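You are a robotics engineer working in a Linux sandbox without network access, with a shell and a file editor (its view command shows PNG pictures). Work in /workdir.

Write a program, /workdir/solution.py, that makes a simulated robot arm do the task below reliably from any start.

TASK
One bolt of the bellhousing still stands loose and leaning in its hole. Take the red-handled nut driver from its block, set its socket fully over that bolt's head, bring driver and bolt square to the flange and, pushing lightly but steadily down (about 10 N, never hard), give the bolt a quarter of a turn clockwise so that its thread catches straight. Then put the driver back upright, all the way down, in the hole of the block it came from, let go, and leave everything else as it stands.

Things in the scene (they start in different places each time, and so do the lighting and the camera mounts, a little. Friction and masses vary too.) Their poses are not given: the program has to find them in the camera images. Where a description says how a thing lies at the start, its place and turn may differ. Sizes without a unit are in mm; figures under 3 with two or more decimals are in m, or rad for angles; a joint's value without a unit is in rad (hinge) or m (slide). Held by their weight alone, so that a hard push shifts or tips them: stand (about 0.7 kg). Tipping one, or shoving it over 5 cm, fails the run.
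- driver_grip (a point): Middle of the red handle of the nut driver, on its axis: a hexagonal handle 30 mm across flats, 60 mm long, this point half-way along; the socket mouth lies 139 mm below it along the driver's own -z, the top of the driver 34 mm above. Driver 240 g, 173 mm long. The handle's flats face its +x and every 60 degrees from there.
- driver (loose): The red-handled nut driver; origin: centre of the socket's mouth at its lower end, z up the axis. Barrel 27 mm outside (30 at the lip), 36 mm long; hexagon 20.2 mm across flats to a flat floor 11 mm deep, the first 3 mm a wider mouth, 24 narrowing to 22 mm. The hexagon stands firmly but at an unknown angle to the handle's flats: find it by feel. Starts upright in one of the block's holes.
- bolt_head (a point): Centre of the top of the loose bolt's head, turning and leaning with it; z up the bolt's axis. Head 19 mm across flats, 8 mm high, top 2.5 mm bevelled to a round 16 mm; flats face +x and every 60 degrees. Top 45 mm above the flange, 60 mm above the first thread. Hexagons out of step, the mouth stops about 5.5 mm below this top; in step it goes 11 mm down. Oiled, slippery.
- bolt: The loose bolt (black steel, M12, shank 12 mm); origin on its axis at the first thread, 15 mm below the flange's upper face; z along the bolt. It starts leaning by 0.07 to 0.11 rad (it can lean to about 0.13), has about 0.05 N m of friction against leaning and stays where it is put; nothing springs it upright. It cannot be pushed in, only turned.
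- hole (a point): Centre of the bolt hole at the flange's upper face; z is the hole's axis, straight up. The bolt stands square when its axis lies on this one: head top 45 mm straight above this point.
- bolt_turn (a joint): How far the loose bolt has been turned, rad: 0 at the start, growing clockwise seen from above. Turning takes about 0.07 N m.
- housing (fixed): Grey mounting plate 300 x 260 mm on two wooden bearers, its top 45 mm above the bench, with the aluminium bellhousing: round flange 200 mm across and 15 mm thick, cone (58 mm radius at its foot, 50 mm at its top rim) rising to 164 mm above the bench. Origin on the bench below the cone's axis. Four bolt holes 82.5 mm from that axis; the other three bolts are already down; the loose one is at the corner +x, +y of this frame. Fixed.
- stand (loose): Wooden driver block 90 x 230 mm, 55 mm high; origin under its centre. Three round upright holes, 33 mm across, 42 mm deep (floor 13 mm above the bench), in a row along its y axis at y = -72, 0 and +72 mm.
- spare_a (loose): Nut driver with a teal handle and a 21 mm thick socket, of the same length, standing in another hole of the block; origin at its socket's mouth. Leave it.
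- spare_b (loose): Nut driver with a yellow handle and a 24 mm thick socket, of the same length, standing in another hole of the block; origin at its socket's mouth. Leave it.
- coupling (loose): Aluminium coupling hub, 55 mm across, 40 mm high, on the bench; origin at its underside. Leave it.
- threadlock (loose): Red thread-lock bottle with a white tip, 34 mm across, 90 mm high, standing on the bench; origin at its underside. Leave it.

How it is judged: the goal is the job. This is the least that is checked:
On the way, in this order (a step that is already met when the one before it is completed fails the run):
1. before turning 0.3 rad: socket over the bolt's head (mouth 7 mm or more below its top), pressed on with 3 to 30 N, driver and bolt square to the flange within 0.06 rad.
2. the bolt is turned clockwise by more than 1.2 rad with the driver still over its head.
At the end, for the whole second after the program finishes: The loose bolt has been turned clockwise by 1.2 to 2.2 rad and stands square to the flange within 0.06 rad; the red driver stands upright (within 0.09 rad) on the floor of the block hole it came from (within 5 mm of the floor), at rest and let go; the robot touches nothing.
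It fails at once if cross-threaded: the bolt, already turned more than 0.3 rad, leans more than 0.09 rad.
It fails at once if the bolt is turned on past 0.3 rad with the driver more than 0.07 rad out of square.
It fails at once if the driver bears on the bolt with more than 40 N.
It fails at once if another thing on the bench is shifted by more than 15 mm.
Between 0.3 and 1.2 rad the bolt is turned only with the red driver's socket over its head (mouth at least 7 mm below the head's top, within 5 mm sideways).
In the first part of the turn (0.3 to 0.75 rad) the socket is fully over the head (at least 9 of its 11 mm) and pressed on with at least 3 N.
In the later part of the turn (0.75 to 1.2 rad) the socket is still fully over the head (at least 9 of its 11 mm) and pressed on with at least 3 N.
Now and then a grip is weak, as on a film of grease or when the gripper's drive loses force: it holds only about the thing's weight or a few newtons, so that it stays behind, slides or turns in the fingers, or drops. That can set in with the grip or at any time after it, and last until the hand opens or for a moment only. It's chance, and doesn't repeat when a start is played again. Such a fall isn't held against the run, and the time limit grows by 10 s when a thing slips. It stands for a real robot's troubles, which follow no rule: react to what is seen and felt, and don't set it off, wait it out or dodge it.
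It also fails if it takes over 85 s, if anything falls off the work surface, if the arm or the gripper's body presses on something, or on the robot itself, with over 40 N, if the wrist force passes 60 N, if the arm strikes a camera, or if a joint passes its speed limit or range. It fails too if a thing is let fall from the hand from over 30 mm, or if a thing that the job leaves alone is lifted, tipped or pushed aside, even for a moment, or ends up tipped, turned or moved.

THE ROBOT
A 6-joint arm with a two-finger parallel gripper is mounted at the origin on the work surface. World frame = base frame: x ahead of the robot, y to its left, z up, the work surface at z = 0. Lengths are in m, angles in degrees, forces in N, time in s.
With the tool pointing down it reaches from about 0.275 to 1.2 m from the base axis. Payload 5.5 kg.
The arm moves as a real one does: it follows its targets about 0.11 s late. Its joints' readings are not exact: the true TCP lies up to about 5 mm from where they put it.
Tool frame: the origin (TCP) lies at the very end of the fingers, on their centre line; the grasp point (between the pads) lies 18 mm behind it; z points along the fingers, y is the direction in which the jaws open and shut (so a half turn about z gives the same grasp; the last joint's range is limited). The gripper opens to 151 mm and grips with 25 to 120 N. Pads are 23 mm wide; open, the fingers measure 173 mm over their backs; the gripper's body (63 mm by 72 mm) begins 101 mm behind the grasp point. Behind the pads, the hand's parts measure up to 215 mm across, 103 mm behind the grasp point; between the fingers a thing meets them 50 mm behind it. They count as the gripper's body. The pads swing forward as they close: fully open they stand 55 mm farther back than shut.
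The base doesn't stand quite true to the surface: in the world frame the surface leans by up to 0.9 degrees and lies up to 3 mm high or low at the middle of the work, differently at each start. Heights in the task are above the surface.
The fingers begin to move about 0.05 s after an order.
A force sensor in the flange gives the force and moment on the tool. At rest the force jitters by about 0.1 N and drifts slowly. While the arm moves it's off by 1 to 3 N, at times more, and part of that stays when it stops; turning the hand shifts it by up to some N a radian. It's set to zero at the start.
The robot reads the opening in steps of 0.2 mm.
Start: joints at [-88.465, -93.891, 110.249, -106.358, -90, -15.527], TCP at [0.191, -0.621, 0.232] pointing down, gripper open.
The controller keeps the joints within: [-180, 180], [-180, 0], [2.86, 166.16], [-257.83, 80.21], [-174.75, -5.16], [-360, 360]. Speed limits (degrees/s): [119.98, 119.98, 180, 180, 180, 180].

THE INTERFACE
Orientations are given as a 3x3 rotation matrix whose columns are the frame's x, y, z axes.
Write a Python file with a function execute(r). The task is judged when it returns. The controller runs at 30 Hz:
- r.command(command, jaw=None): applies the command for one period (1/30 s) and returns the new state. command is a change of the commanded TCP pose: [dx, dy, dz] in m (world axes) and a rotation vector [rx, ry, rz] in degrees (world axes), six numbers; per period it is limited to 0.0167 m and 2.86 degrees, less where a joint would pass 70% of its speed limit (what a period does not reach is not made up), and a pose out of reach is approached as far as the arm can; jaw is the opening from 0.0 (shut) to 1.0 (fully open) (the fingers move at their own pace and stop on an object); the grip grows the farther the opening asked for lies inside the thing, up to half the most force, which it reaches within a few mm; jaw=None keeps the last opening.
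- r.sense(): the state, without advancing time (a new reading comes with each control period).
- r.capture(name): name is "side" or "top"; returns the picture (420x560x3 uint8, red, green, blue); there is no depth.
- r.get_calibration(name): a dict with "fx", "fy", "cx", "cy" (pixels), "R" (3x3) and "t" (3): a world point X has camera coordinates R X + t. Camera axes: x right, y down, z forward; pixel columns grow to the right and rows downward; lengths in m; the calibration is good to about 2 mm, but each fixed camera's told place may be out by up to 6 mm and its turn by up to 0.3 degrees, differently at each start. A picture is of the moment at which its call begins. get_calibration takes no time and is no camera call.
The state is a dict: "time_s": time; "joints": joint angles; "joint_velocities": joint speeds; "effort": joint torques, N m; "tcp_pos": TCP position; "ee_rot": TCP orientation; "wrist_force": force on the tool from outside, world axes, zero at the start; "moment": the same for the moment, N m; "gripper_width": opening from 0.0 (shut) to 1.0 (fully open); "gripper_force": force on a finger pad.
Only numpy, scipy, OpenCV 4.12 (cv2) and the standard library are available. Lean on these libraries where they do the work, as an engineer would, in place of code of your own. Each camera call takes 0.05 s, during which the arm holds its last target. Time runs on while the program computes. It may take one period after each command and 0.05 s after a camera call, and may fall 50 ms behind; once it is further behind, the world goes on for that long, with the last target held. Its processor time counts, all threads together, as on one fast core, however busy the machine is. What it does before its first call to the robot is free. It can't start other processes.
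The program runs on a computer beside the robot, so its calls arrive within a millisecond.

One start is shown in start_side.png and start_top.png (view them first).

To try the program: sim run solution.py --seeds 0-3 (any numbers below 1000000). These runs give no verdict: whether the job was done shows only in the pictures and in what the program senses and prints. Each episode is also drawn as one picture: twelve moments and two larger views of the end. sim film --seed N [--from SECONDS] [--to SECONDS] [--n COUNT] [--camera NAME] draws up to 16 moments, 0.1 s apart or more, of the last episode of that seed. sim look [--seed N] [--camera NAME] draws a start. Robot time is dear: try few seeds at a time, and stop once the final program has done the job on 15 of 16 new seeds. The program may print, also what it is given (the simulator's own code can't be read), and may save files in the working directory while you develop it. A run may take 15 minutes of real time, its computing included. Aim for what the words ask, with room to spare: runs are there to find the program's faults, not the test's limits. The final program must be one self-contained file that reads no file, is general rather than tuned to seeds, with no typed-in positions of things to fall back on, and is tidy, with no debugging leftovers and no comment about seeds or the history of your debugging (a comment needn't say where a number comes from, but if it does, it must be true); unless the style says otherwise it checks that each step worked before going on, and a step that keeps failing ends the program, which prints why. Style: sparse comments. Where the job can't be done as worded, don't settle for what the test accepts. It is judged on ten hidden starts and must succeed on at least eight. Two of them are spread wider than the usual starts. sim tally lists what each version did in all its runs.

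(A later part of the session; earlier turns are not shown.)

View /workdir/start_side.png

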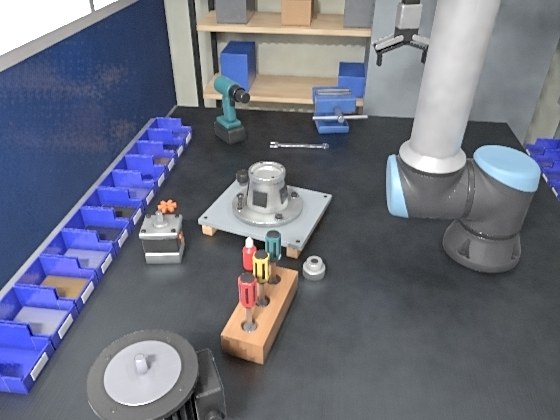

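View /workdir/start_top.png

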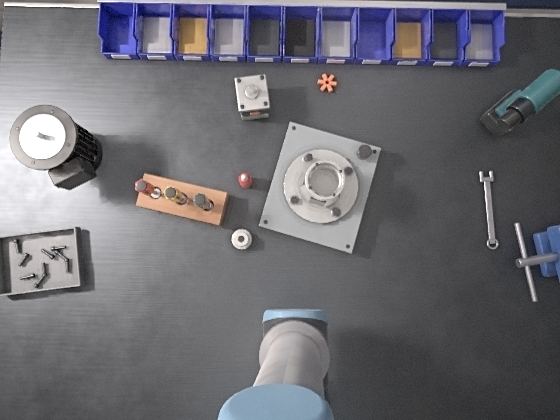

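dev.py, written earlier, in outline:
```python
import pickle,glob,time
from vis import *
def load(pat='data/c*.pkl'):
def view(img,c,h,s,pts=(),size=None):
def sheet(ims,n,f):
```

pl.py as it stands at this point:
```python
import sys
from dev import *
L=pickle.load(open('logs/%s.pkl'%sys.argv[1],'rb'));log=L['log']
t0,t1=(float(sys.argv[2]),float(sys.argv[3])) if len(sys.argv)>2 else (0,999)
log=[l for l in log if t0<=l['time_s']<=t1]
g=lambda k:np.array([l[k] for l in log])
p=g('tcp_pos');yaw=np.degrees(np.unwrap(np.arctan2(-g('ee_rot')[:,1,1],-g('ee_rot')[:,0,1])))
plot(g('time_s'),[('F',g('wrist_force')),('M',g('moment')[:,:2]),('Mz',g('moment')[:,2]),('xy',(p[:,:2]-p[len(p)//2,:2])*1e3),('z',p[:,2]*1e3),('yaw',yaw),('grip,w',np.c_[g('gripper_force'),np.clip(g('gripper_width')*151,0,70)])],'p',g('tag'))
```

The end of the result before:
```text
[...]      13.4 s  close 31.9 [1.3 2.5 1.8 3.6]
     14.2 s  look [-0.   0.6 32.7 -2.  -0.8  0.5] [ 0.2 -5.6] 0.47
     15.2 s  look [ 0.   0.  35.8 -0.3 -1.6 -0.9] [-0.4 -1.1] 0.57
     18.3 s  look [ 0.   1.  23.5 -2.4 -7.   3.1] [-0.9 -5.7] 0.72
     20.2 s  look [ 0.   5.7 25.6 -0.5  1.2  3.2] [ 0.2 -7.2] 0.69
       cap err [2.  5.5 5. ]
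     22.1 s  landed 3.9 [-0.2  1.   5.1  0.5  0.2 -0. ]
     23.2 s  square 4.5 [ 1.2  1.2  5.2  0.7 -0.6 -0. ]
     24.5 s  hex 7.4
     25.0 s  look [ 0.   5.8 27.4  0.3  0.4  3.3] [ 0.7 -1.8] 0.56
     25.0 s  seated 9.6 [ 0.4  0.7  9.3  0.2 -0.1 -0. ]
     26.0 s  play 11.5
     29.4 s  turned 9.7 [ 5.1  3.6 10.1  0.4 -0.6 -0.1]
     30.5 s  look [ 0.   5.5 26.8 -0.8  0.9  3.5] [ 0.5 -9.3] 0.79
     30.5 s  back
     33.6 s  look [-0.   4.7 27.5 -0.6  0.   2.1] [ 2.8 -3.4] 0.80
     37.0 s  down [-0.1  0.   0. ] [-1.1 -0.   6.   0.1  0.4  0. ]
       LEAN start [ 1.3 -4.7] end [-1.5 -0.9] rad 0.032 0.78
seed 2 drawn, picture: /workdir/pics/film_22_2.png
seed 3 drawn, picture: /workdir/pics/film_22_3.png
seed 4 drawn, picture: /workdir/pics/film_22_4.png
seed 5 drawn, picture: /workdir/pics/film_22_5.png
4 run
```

```bash
cd /workdir; cat > ld.py <<'E'
from dev import *
exec(open('solution.py').read())
np.set_printoptions(suppress=True,linewidth=200,precision=1)
av=lambda ps:np.mean([p[3] for p in ps],0,dtype=np.float32)
def loadlog(nm):
    L=pickle.load(open('logs/%s.pkl'%nm,'rb'));P=L['pics']
    S=Scene({n:Camera.told(L['cal'][n]) for n in('top','side')},{'top':av(P[:3]),'side':av(P[3:6])})
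    return L,S
def shots(L):
    P=[p for p in L['pics'][6:] if p[1]!='end']
    return [(av(P[i:i+2]),P[i][2]['tcp_pos'],P[i][2]['ee_rot']@TOOL_TO_HAND) for i in range(0,len(P),2)]
E
cat > t11.py <<'E'
from ld import *
import os
for f in sorted(glob.glob('logs/*.pkl')):
    L,S=loadlog(os.path.basename(f)[:5]);N=L['notes']
    if 'rim' not in N: continue
    o=[f[5:10],N['rim']*1e3]
    for n in('top','side'):
        c=S.told[n];o+=[n,c.project(N['rim'])-S.sightings[n]['housing'][-1], c.project(N['cap'])-S.sightings[n]['cap'] if 'cap' in N else '']
    print(*o)
L,S=loadlog('56438');S.adjust(L['notes']['rim']);c=S.cams['side']
ims=[view(S.images['side'],c.project(S.cap),40,8,[S.sightings['side']['cap'],c.project(S.cap)]),view(S.images['top'],S.cams['top'].project(S.cap),40,8,[S.sightings['top']['cap'],S.cams['top'].project(S.cap)])]
ims+=[view(s[0],c.project(S.cap),40,8,[c.project(s[1])]) for s in shots(L)]
print([ (l['gripper_width']*151,l['gripper_force']) for l in L['log'] if abs(l['time_s']-14.7)<.05],np.degrees(S.flats),np.degrees(S.block[3]))
sheet(ims,3,'t')
E
python3 t11.py
```

View /workdir/pics/t.png

```text
56438 [ 569.2 -223.7  161.3] top [2.4 2.7]  side [ 3.4 -2.8] 
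8b6f7 [ 586.8 -110.8  167.7] top [ 2.  -2.8] [ 1.  -2.3] side [ 0.6 -3.1] [-0.1 -4.1]
b5426 [ 499.2 -303.7  160.9] top [0.2 0.7] [-1.3 -1.7] side [0.1 0.5] [-2.2 -3.6]
ce6e4 [ 623.5 -115.8  161.7] top [ 2.4 -1.2] [-0.1 -2.1] side [ 0.3 -1.8] [-1.5 -2.7]
[] 91.29458190172744 2.957423823107335
```

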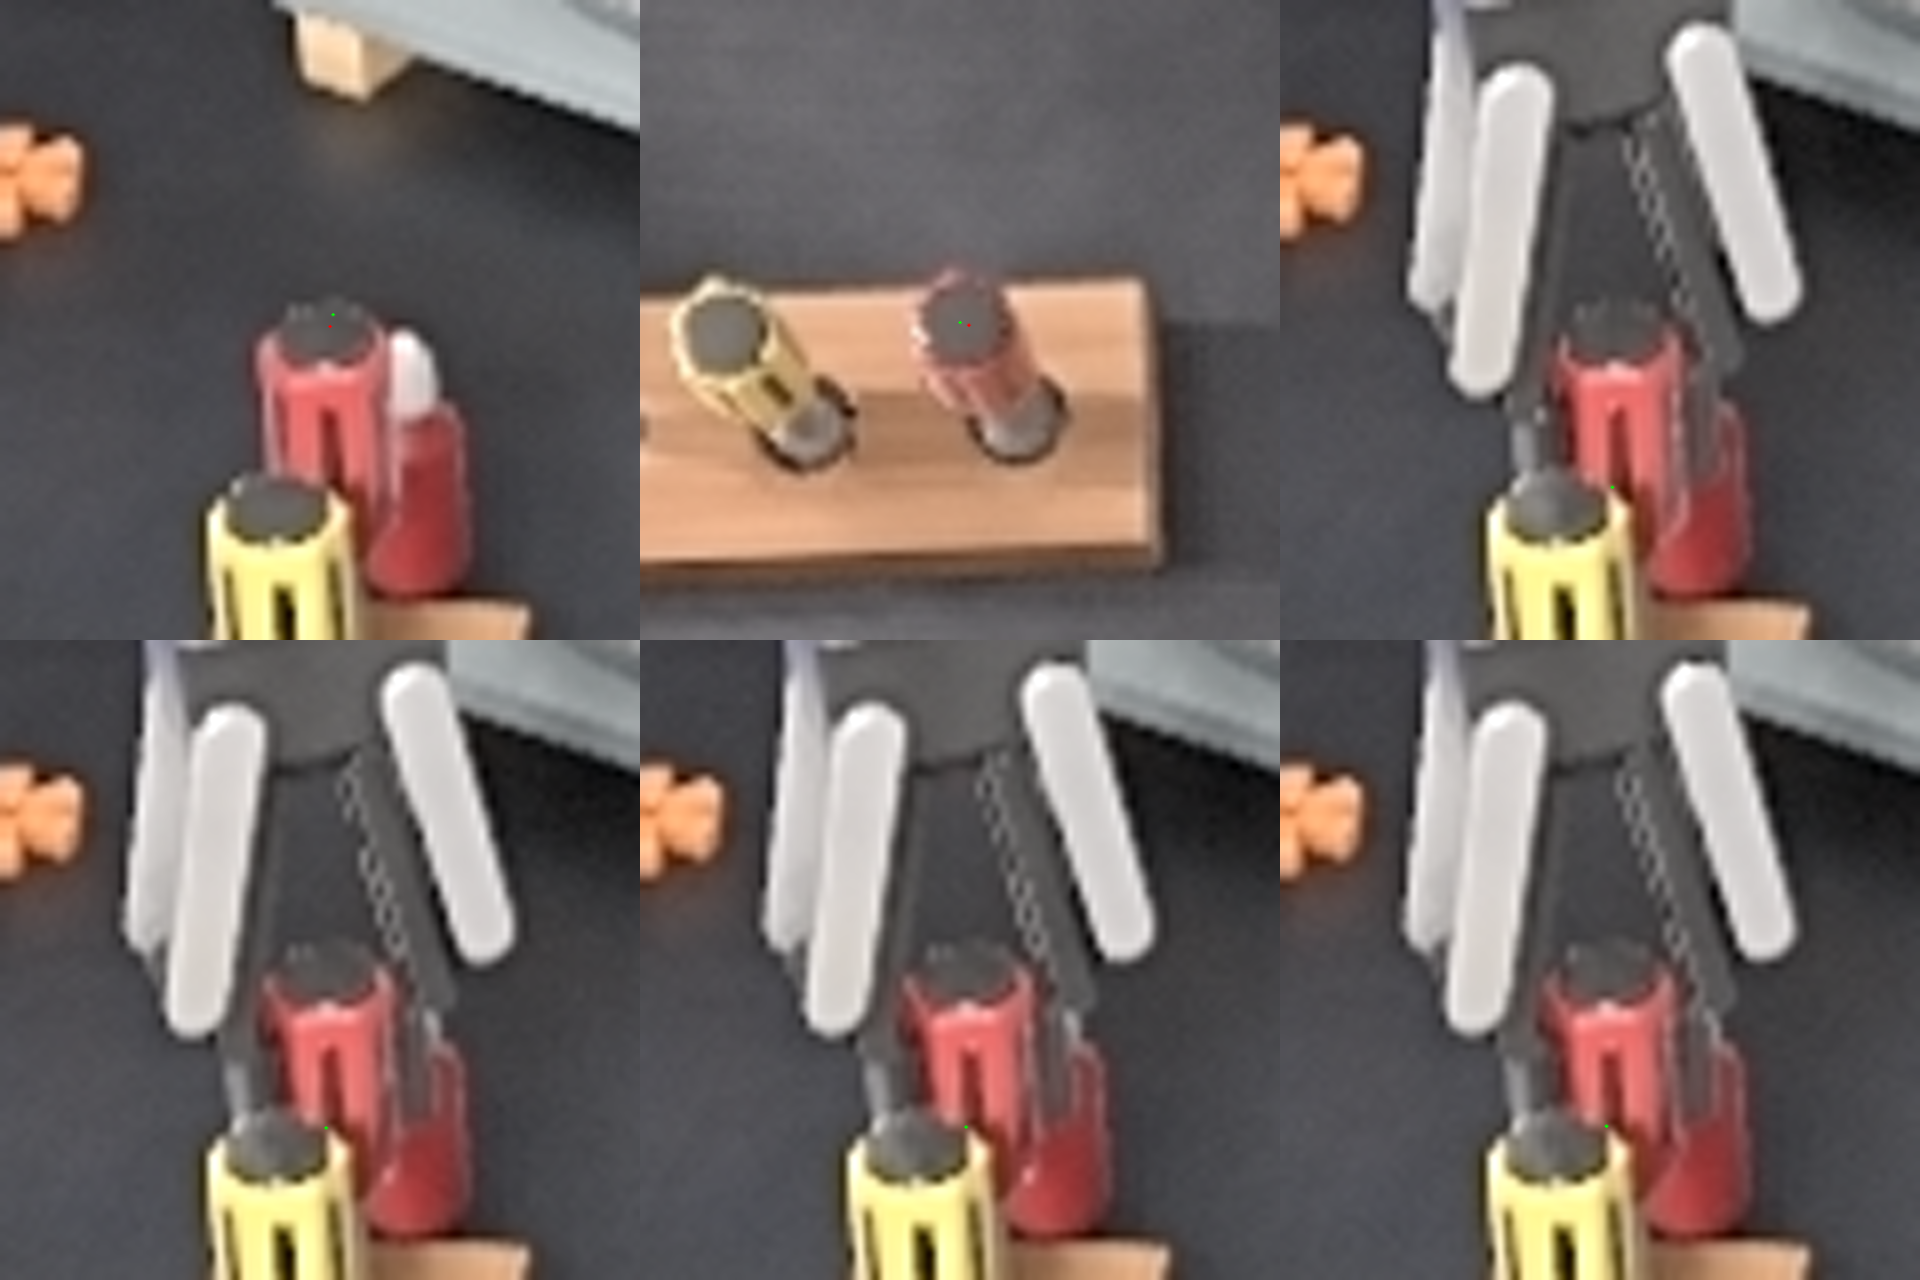

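```bash
cd /workdir; cat > t12.py <<'E'
from ld import *
np.set_printoptions(precision=3)
# straightness of long edges
D=load()
for n in ('top','side'):
    K=[]
    for d in D:
        cam,img=d[n];g=cv2.cvtColor(img.astype(np.uint8),cv2.COLOR_RGB2GRAY)
        ls=cv2.HoughLinesP(cv2.Canny(g,30,70),1,np.pi/720,90,minLineLength=170,maxLineGap=4)
        for x0,y0,x1,y1 in (ls[:,0] if ls is not None else []):
            a,b=np.array([x0,y0],float),np.array([x1,y1],float);t=unit(b-a);nr=np.array([-t[1],t[0]]);Ln=np.linalg.norm(b-a)
            dist=(a-cam.c)@nr
            if abs(dist)<120: continue
            u=np.arange(3,Ln-3,2.);s=np.arange(-3,3.01,.25)
            pr=sample(img.mean(2),a+u[:,None,None]*t+s[:,None]*nr);sl=pr[:,4:]-pr[:,:-4];sl*=np.sign(sl.mean(0)[np.argmax(abs(sl.mean(0)))])
            w=np.clip(sl-.5*sl.max(1,keepdims=True),0,None)+1e-9;e=(w*s[2:-2]).sum(1)/w.sum(1)
            c=np.polyfit(u,e,2);r=e-np.polyval(c,u)
            if r.std()<.2: K.append((c[0]*cam.f[0]**2/dist,Ln,dist,r.std()))
    K=np.array(K);print(n,len(K),np.percentile(K[:,0],[10,25,50,75,90]),np.average(K[:,0],weights=K[:,1]**5*K[:,2]**2));print(K[np.argsort(-K[:,1])[:8]])
E
sed -i 's/^from ld import \*/from dev import */' t12.py; python3 t12.py
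cat > t13.py <<'E'
from ld import *
L,S=loadlog('56438');print(sorted(set((round(l['gripper_width']*151,1),round(l['gripper_force'])) for l in L['log'] if l['gripper_force']>40)))
_fo=fit_outlines
def fit_outlines(views,prior,sigma,start=None,reaches=(2.5,2,1.5)):
    x,s=_fo(views,prior,sigma,start,reaches);fit_outlines.last=(views,x);return x,s
ims=[]
for nm in ('b5426','8b6f7','ce6e4'):
    L,S=loadlog(nm);S.adjust(L['notes']['rim']);sh=shots(L)[2:4];c=S.cams['side']
    print(fit_grip(c,S.images['side'],sh,GRIP,[0.0003, 0.005, 0.001, 0.005, 0.02, 0.003],[0,0],[.0015,.004]))
    views,x=fit_outlines.last
    for k,s in enumerate(sh):
        ims.append(view(s[0],c.project(s[1]-.06*UP),60,8,[np.vstack([c.project(v[2](x)[0]) for v in views[2*k:2*k+2]]),c.project(place(S.housing,np.vstack([circle(HEAD+S.lean,.008,12)[0],circle(RIM,.05,40)[0]])))])[:,320:640])
sheet(ims,6,'t')
E
python3 t13.py
```

View /workdir/pics/t.png

```text
top 2 [-0.067 -0.062 -0.053 -0.045 -0.039] -0.04620489720036402
[[-3.593e-02  2.150e+02 -2.023e+02  1.742e-01]
 [-7.091e-02  1.840e+02 -1.925e+02  1.089e-01]]
side 4 [-0.012 -0.001  0.007  0.016  0.03 ] 0.002119759470257875
[[ 7.772e-03  2.251e+02 -1.577e+02  7.135e-02]
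 [ 5.635e-03  2.237e+02 -1.585e+02  6.953e-02]
 [-2.000e-02  2.228e+02 -1.582e+02  1.355e-01]
 [ 3.944e-02  1.793e+02  1.582e+02  1.801e-01]]
[(30.1, 59), (30.1, 60), (30.5, 46)]
(array([ 0.,  0.,  0.,  0.,  0., -0.]), array([0., 0.]), np.float64(0.7843137254901961))
Traceback (most recent call last):
  File "/workdir/t13.py", line 10, in <module>
    views,x=fit_outlines.last
            ^^^^^^^^^^^^^^^^^
AttributeError: 'function' object has no attribute 'last'
```

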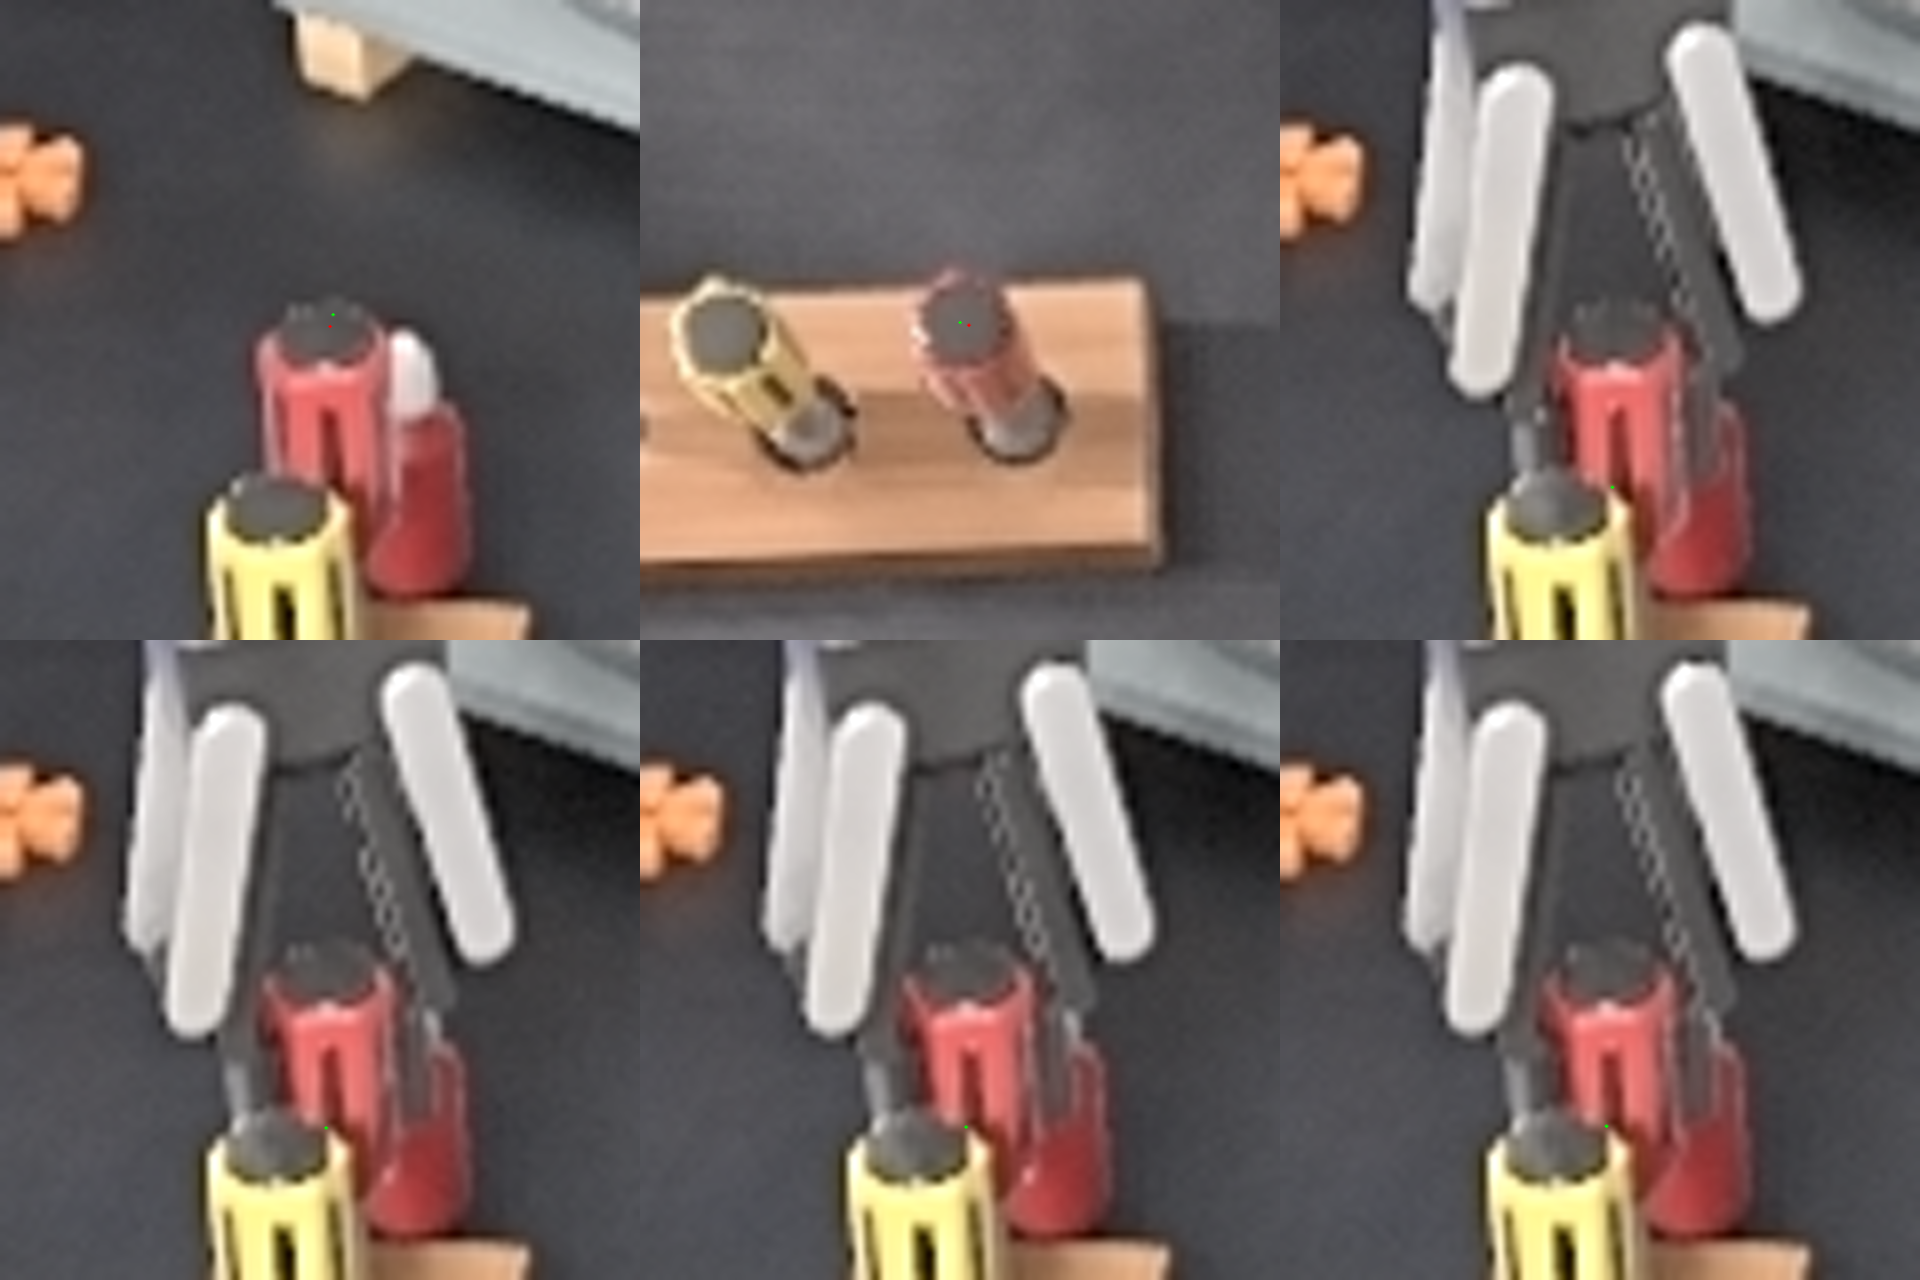

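```bash
cd /workdir; cat > t12.py <<'E'
from dev import *
np.set_printoptions(precision=3,suppress=True)
D=load()
for n in ('top','side'):
    K=[];ims=[]
    for d in D:
        cam,img=d[n];G=img.mean(2);g=G.astype(np.uint8)
        ls=cv2.createLineSegmentDetector().detect(g)[0]
        vis=img[...,::-1].astype(np.uint8).copy()
        for x0,y0,x1,y1 in ls[:,0]:
            a,b=np.array([x0,y0],float),np.array([x1,y1],float);t=unit(b-a);nr=np.array([-t[1],t[0]]);Ln=np.linalg.norm(b-a)
            dist=(a-cam.c)@nr
            if abs(dist)<90 or Ln<70: continue
            u=np.arange(-500,600,2.);P=a+u[:,None]*t;ok=(P>4).all(1)&(P<[556,416]).all(1);u=u[ok]
            s=np.arange(-2.5,2.51,.25);c=np.zeros(3);use=(u>0)&(u<Ln);sg=None
            for it in range(8):
                pr=sample(G,a+u[:,None,None]*t+(np.polyval(c,u)[:,None]+s)[...,None]*nr);sl=pr[:,4:]-pr[:,:-4]
                if sg is None: m=sl[use].mean(0);sg=np.sign(m[np.argmax(abs(m))])
                sl*=sg;w=np.clip(sl-.5*sl.max(1,keepdims=True),0,None)+1e-9;e=(w*s[2:-2]).sum(1)/w.sum(1)
                if it: use=(u>u[use].min()-50)&(u<u[use].max()+50)&(abs(e)<.5)&(sl.max(1)>12)
                if use.sum()<20:break
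                c=np.polyfit(u[use],(e+np.polyval(c,u))[use],2)
            else:
                sp=np.ptp(u[use])
                if e[use].std()<.2 and sp>150 and use.sum()*2>.7*sp:
                    K.append((c[0]*cam.f[0]**2/dist,sp,dist,e[use].std(),*a))
    K=np.array(K);print(n,len(K),np.percentile(K[:,0],[10,25,50,75,90]),np.average(K[:,0],weights=K[:,1]**5*K[:,2]**2));print(K[np.argsort(-K[:,1])[:14]])
E
python3 t12.py
cat > t13.py <<'E'
import ld
from ld import *
for f in glob.glob('logs/*'):
    L=pickle.load(open(f,'rb'));print(f,L['log'][0]['gripper_width'],sorted(set((round(l['gripper_width']*151,1)) for l in L['log'] if l['gripper_force']>55)))
_fo=fit_outlines
def fo(views,prior,sigma,start=None,reaches=(2.5,2,1.5)):
    x,s=_fo(views,prior,sigma,start,reaches);fo.all.append((s,views,x));return x,s
ld.fit_outlines=fo;fo.all=[]
ims=[]
for nm in ('b5426','8b6f7','ce6e4'):
    L,S=loadlog(nm);S.adjust(L['notes']['rim']);sh=shots(L)[2:4];c=S.cams['side'];fo.all=[]
    print(fit_grip(c,S.images['side'],sh,GRIP,[0.0003, 0.005, 0.001, 0.005, 0.02, 0.003],[0,0],[.0015,.004])[0]*1e3)
    _,views,x=max(fo.all,key=lambda a:a[0])
    for k,s in enumerate(sh):
        ims.append(view(s[0],c.project(s[1]-.06*UP),60,8,[np.vstack([c.project(v[2](x)[0]) for v in views[2*k:2*k+2]]),c.project(place(S.housing,np.vstack([circle(HEAD+S.lean,.008,12)[0],circle(RIM,.05,40)[0]])))])[:,320:640])
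sheet(ims,6,'t')
E
python3 t13.py
```

View /workdir/pics/t.png

```text
logs/56438.pkl 0.9994827586206897 [30.1]
logs/8b6f7.pkl 0.9994827586206897 [28.5, 28.8]
logs/ce6e4.pkl 0.9994827586206897 [28.3]
logs/b5426.pkl 0.9994827586206897 [28.3, 28.5]
logs/4a14d.pkl 0.9994827586206897 [28.3]
logs/7278f.pkl 0.9994827586206897 [28.3, 28.5]
[ 0.   3.3 28.3  0.6  0.9 -2.5]
[ -0.    3.4  23.   -0.4 -12.1  -0.4]
[ 0.   5.6 25.7 -0.5  1.4  3.2]
Traceback (most recent call last):
  File "/workdir/t12.py", line 17, in <module>
    pr=sample(G,a+u[:,None,None]*t+(np.polyval(c,u)[:,None]+s)[...,None]*nr);sl=pr[:,4:]-pr[:,:-4]
  File "/workdir/vis.py", line 34, in sample
    out = cv2.remap(img, flat, None, cv2.INTER_LINEAR, borderMode=cv2.BORDER_REPLICATE)
cv2.error: OpenCV(4.12.0) /io/opencv/modules/imgproc/src/imgwarp.cpp:1703: error: (-215:Assertion failed) !_map1.empty() in function 'remap'
```

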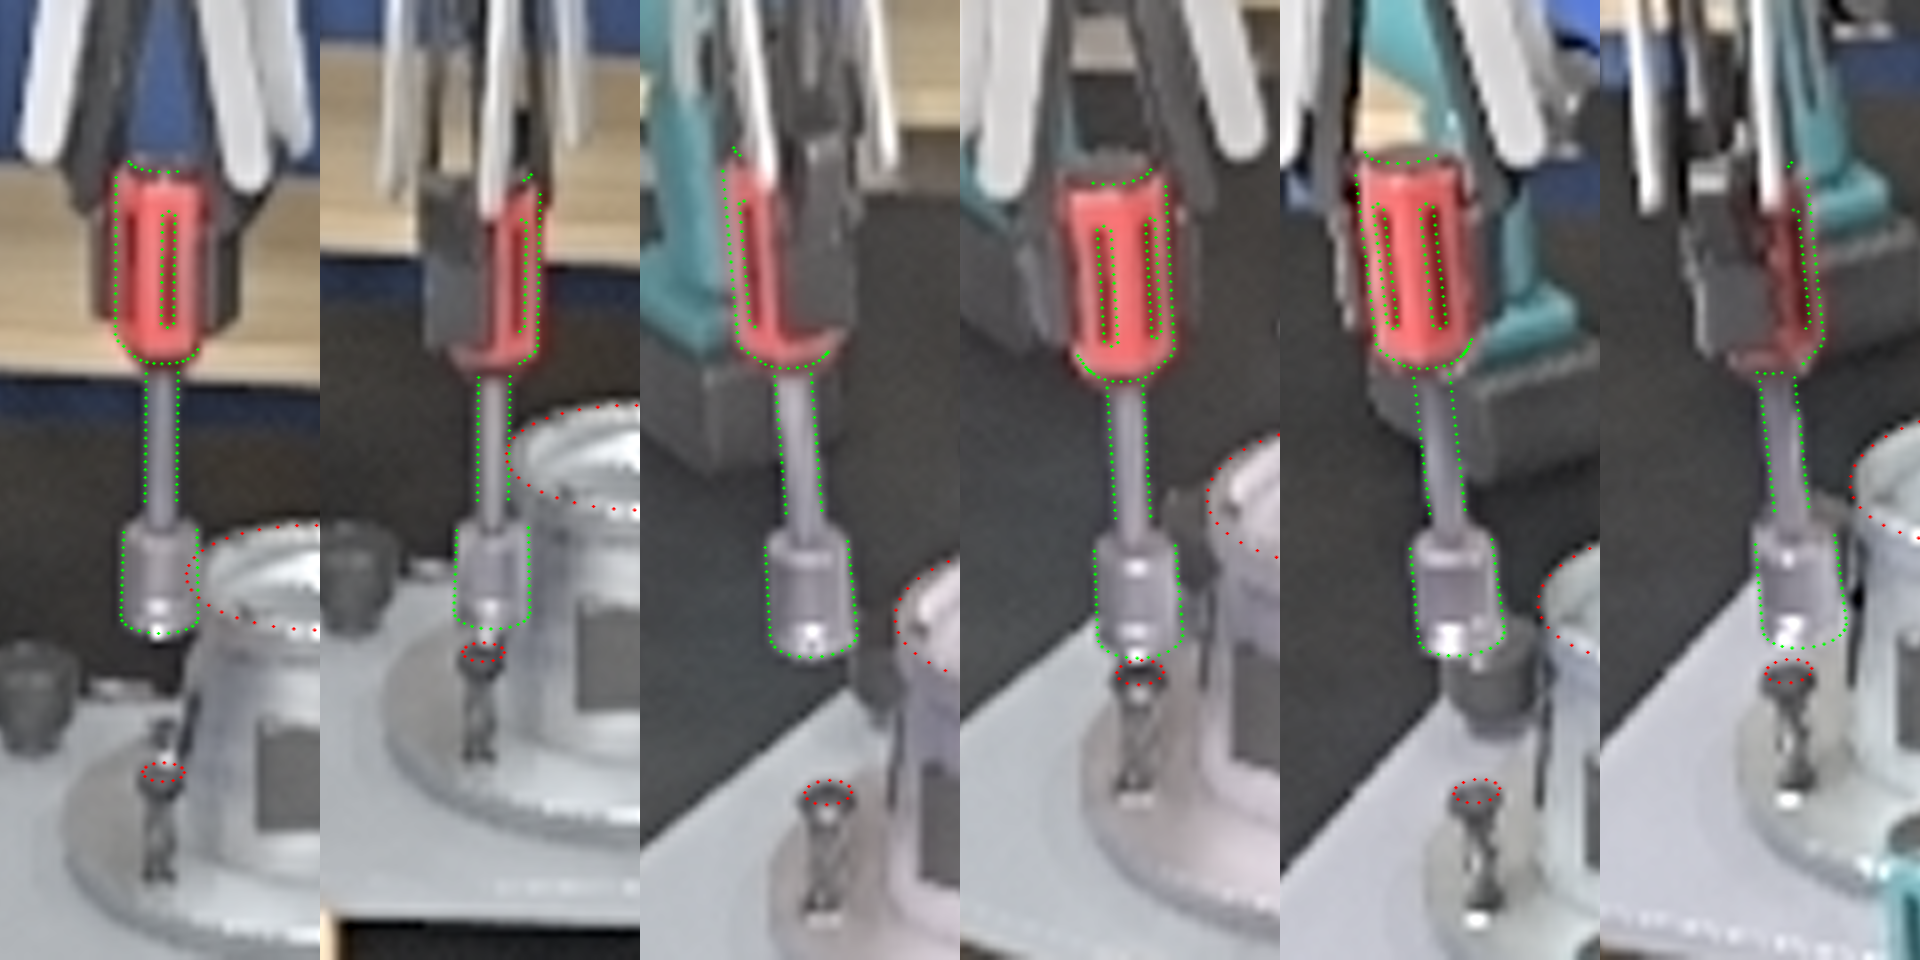

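```bash
cd /workdir; sed -i 's/u=u\[ok\]$/u=u[ok]\n            if ((u>0)\&(u<Ln)).sum()<20: continue/' t12.py; python3 t12.py
```

```text
top 26 [-0.01  -0.002  0.002  0.005  0.011] 0.0024966831180514635
[[   0.013  406.    -195.909    0.166  144.37    11.86 ]
 [  -0.002  406.     202.724    0.162  490.627    4.023]
 [   0.003  404.     200.039    0.074  495.621    8.684]
 [   0.005  404.    -200.882    0.19   255.601    6.127]
 [   0.003  404.     200.213    0.076  241.886    6.802]
 [   0.001  400.    -191.661    0.187  253.074   14.958]
 [   0.005  400.    -195.745    0.142   86.875   11.568]
 [   0.001  398.    -191.652    0.183  126.85    11.537]
 [   0.009  398.    -188.865    0.175   88.113   22.617]
 [  -0.001  398.    -188.472    0.183   99.374   21.82 ]
 [  -0.002  398.     196.168    0.175  485.657    7.553]
 [   0.005  398.    -201.081    0.188  106.864    3.962]
 [   0.004  388.     194.951    0.168  303.146   11.816]
 [   0.002  386.     198.03     0.162  488.138   15.152]]
side 45 [-0.032 -0.018  0.004  0.013  0.025] -0.0029952063954079263
[[  -0.025  248.     -94.92     0.156  216.865  120.904]
 [  -0.038  244.     -95.523    0.166  236.779  119.635]
 [  -0.027  236.     -95.127    0.159  236.82   120.346]
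 [  -0.006  232.    -149.119    0.153   38.548  263.646]
 [   0.008  230.    -172.678    0.094  190.623   44.958]
 [  -0.01   226.    -154.48     0.166   -0.687  314.554]
 [   0.008  224.    -151.306    0.142   -0.193  306.161]
 [  -0.028  220.    -162.558    0.11   190.623   55.17 ]
 [   0.015  218.    -163.141    0.16     0.383  295.423]
 [  -0.031  218.    -159.312    0.143  194.379   55.511]
 [  -0.013  218.    -182.705    0.069  185.622   35.422]
 [   0.011  218.    -151.765    0.134    1.688  291.615]
 [   0.005  216.     157.937    0.077  143.493  132.183]
 [   0.005  214.     172.388    0.078  132.806  122.641]]
```

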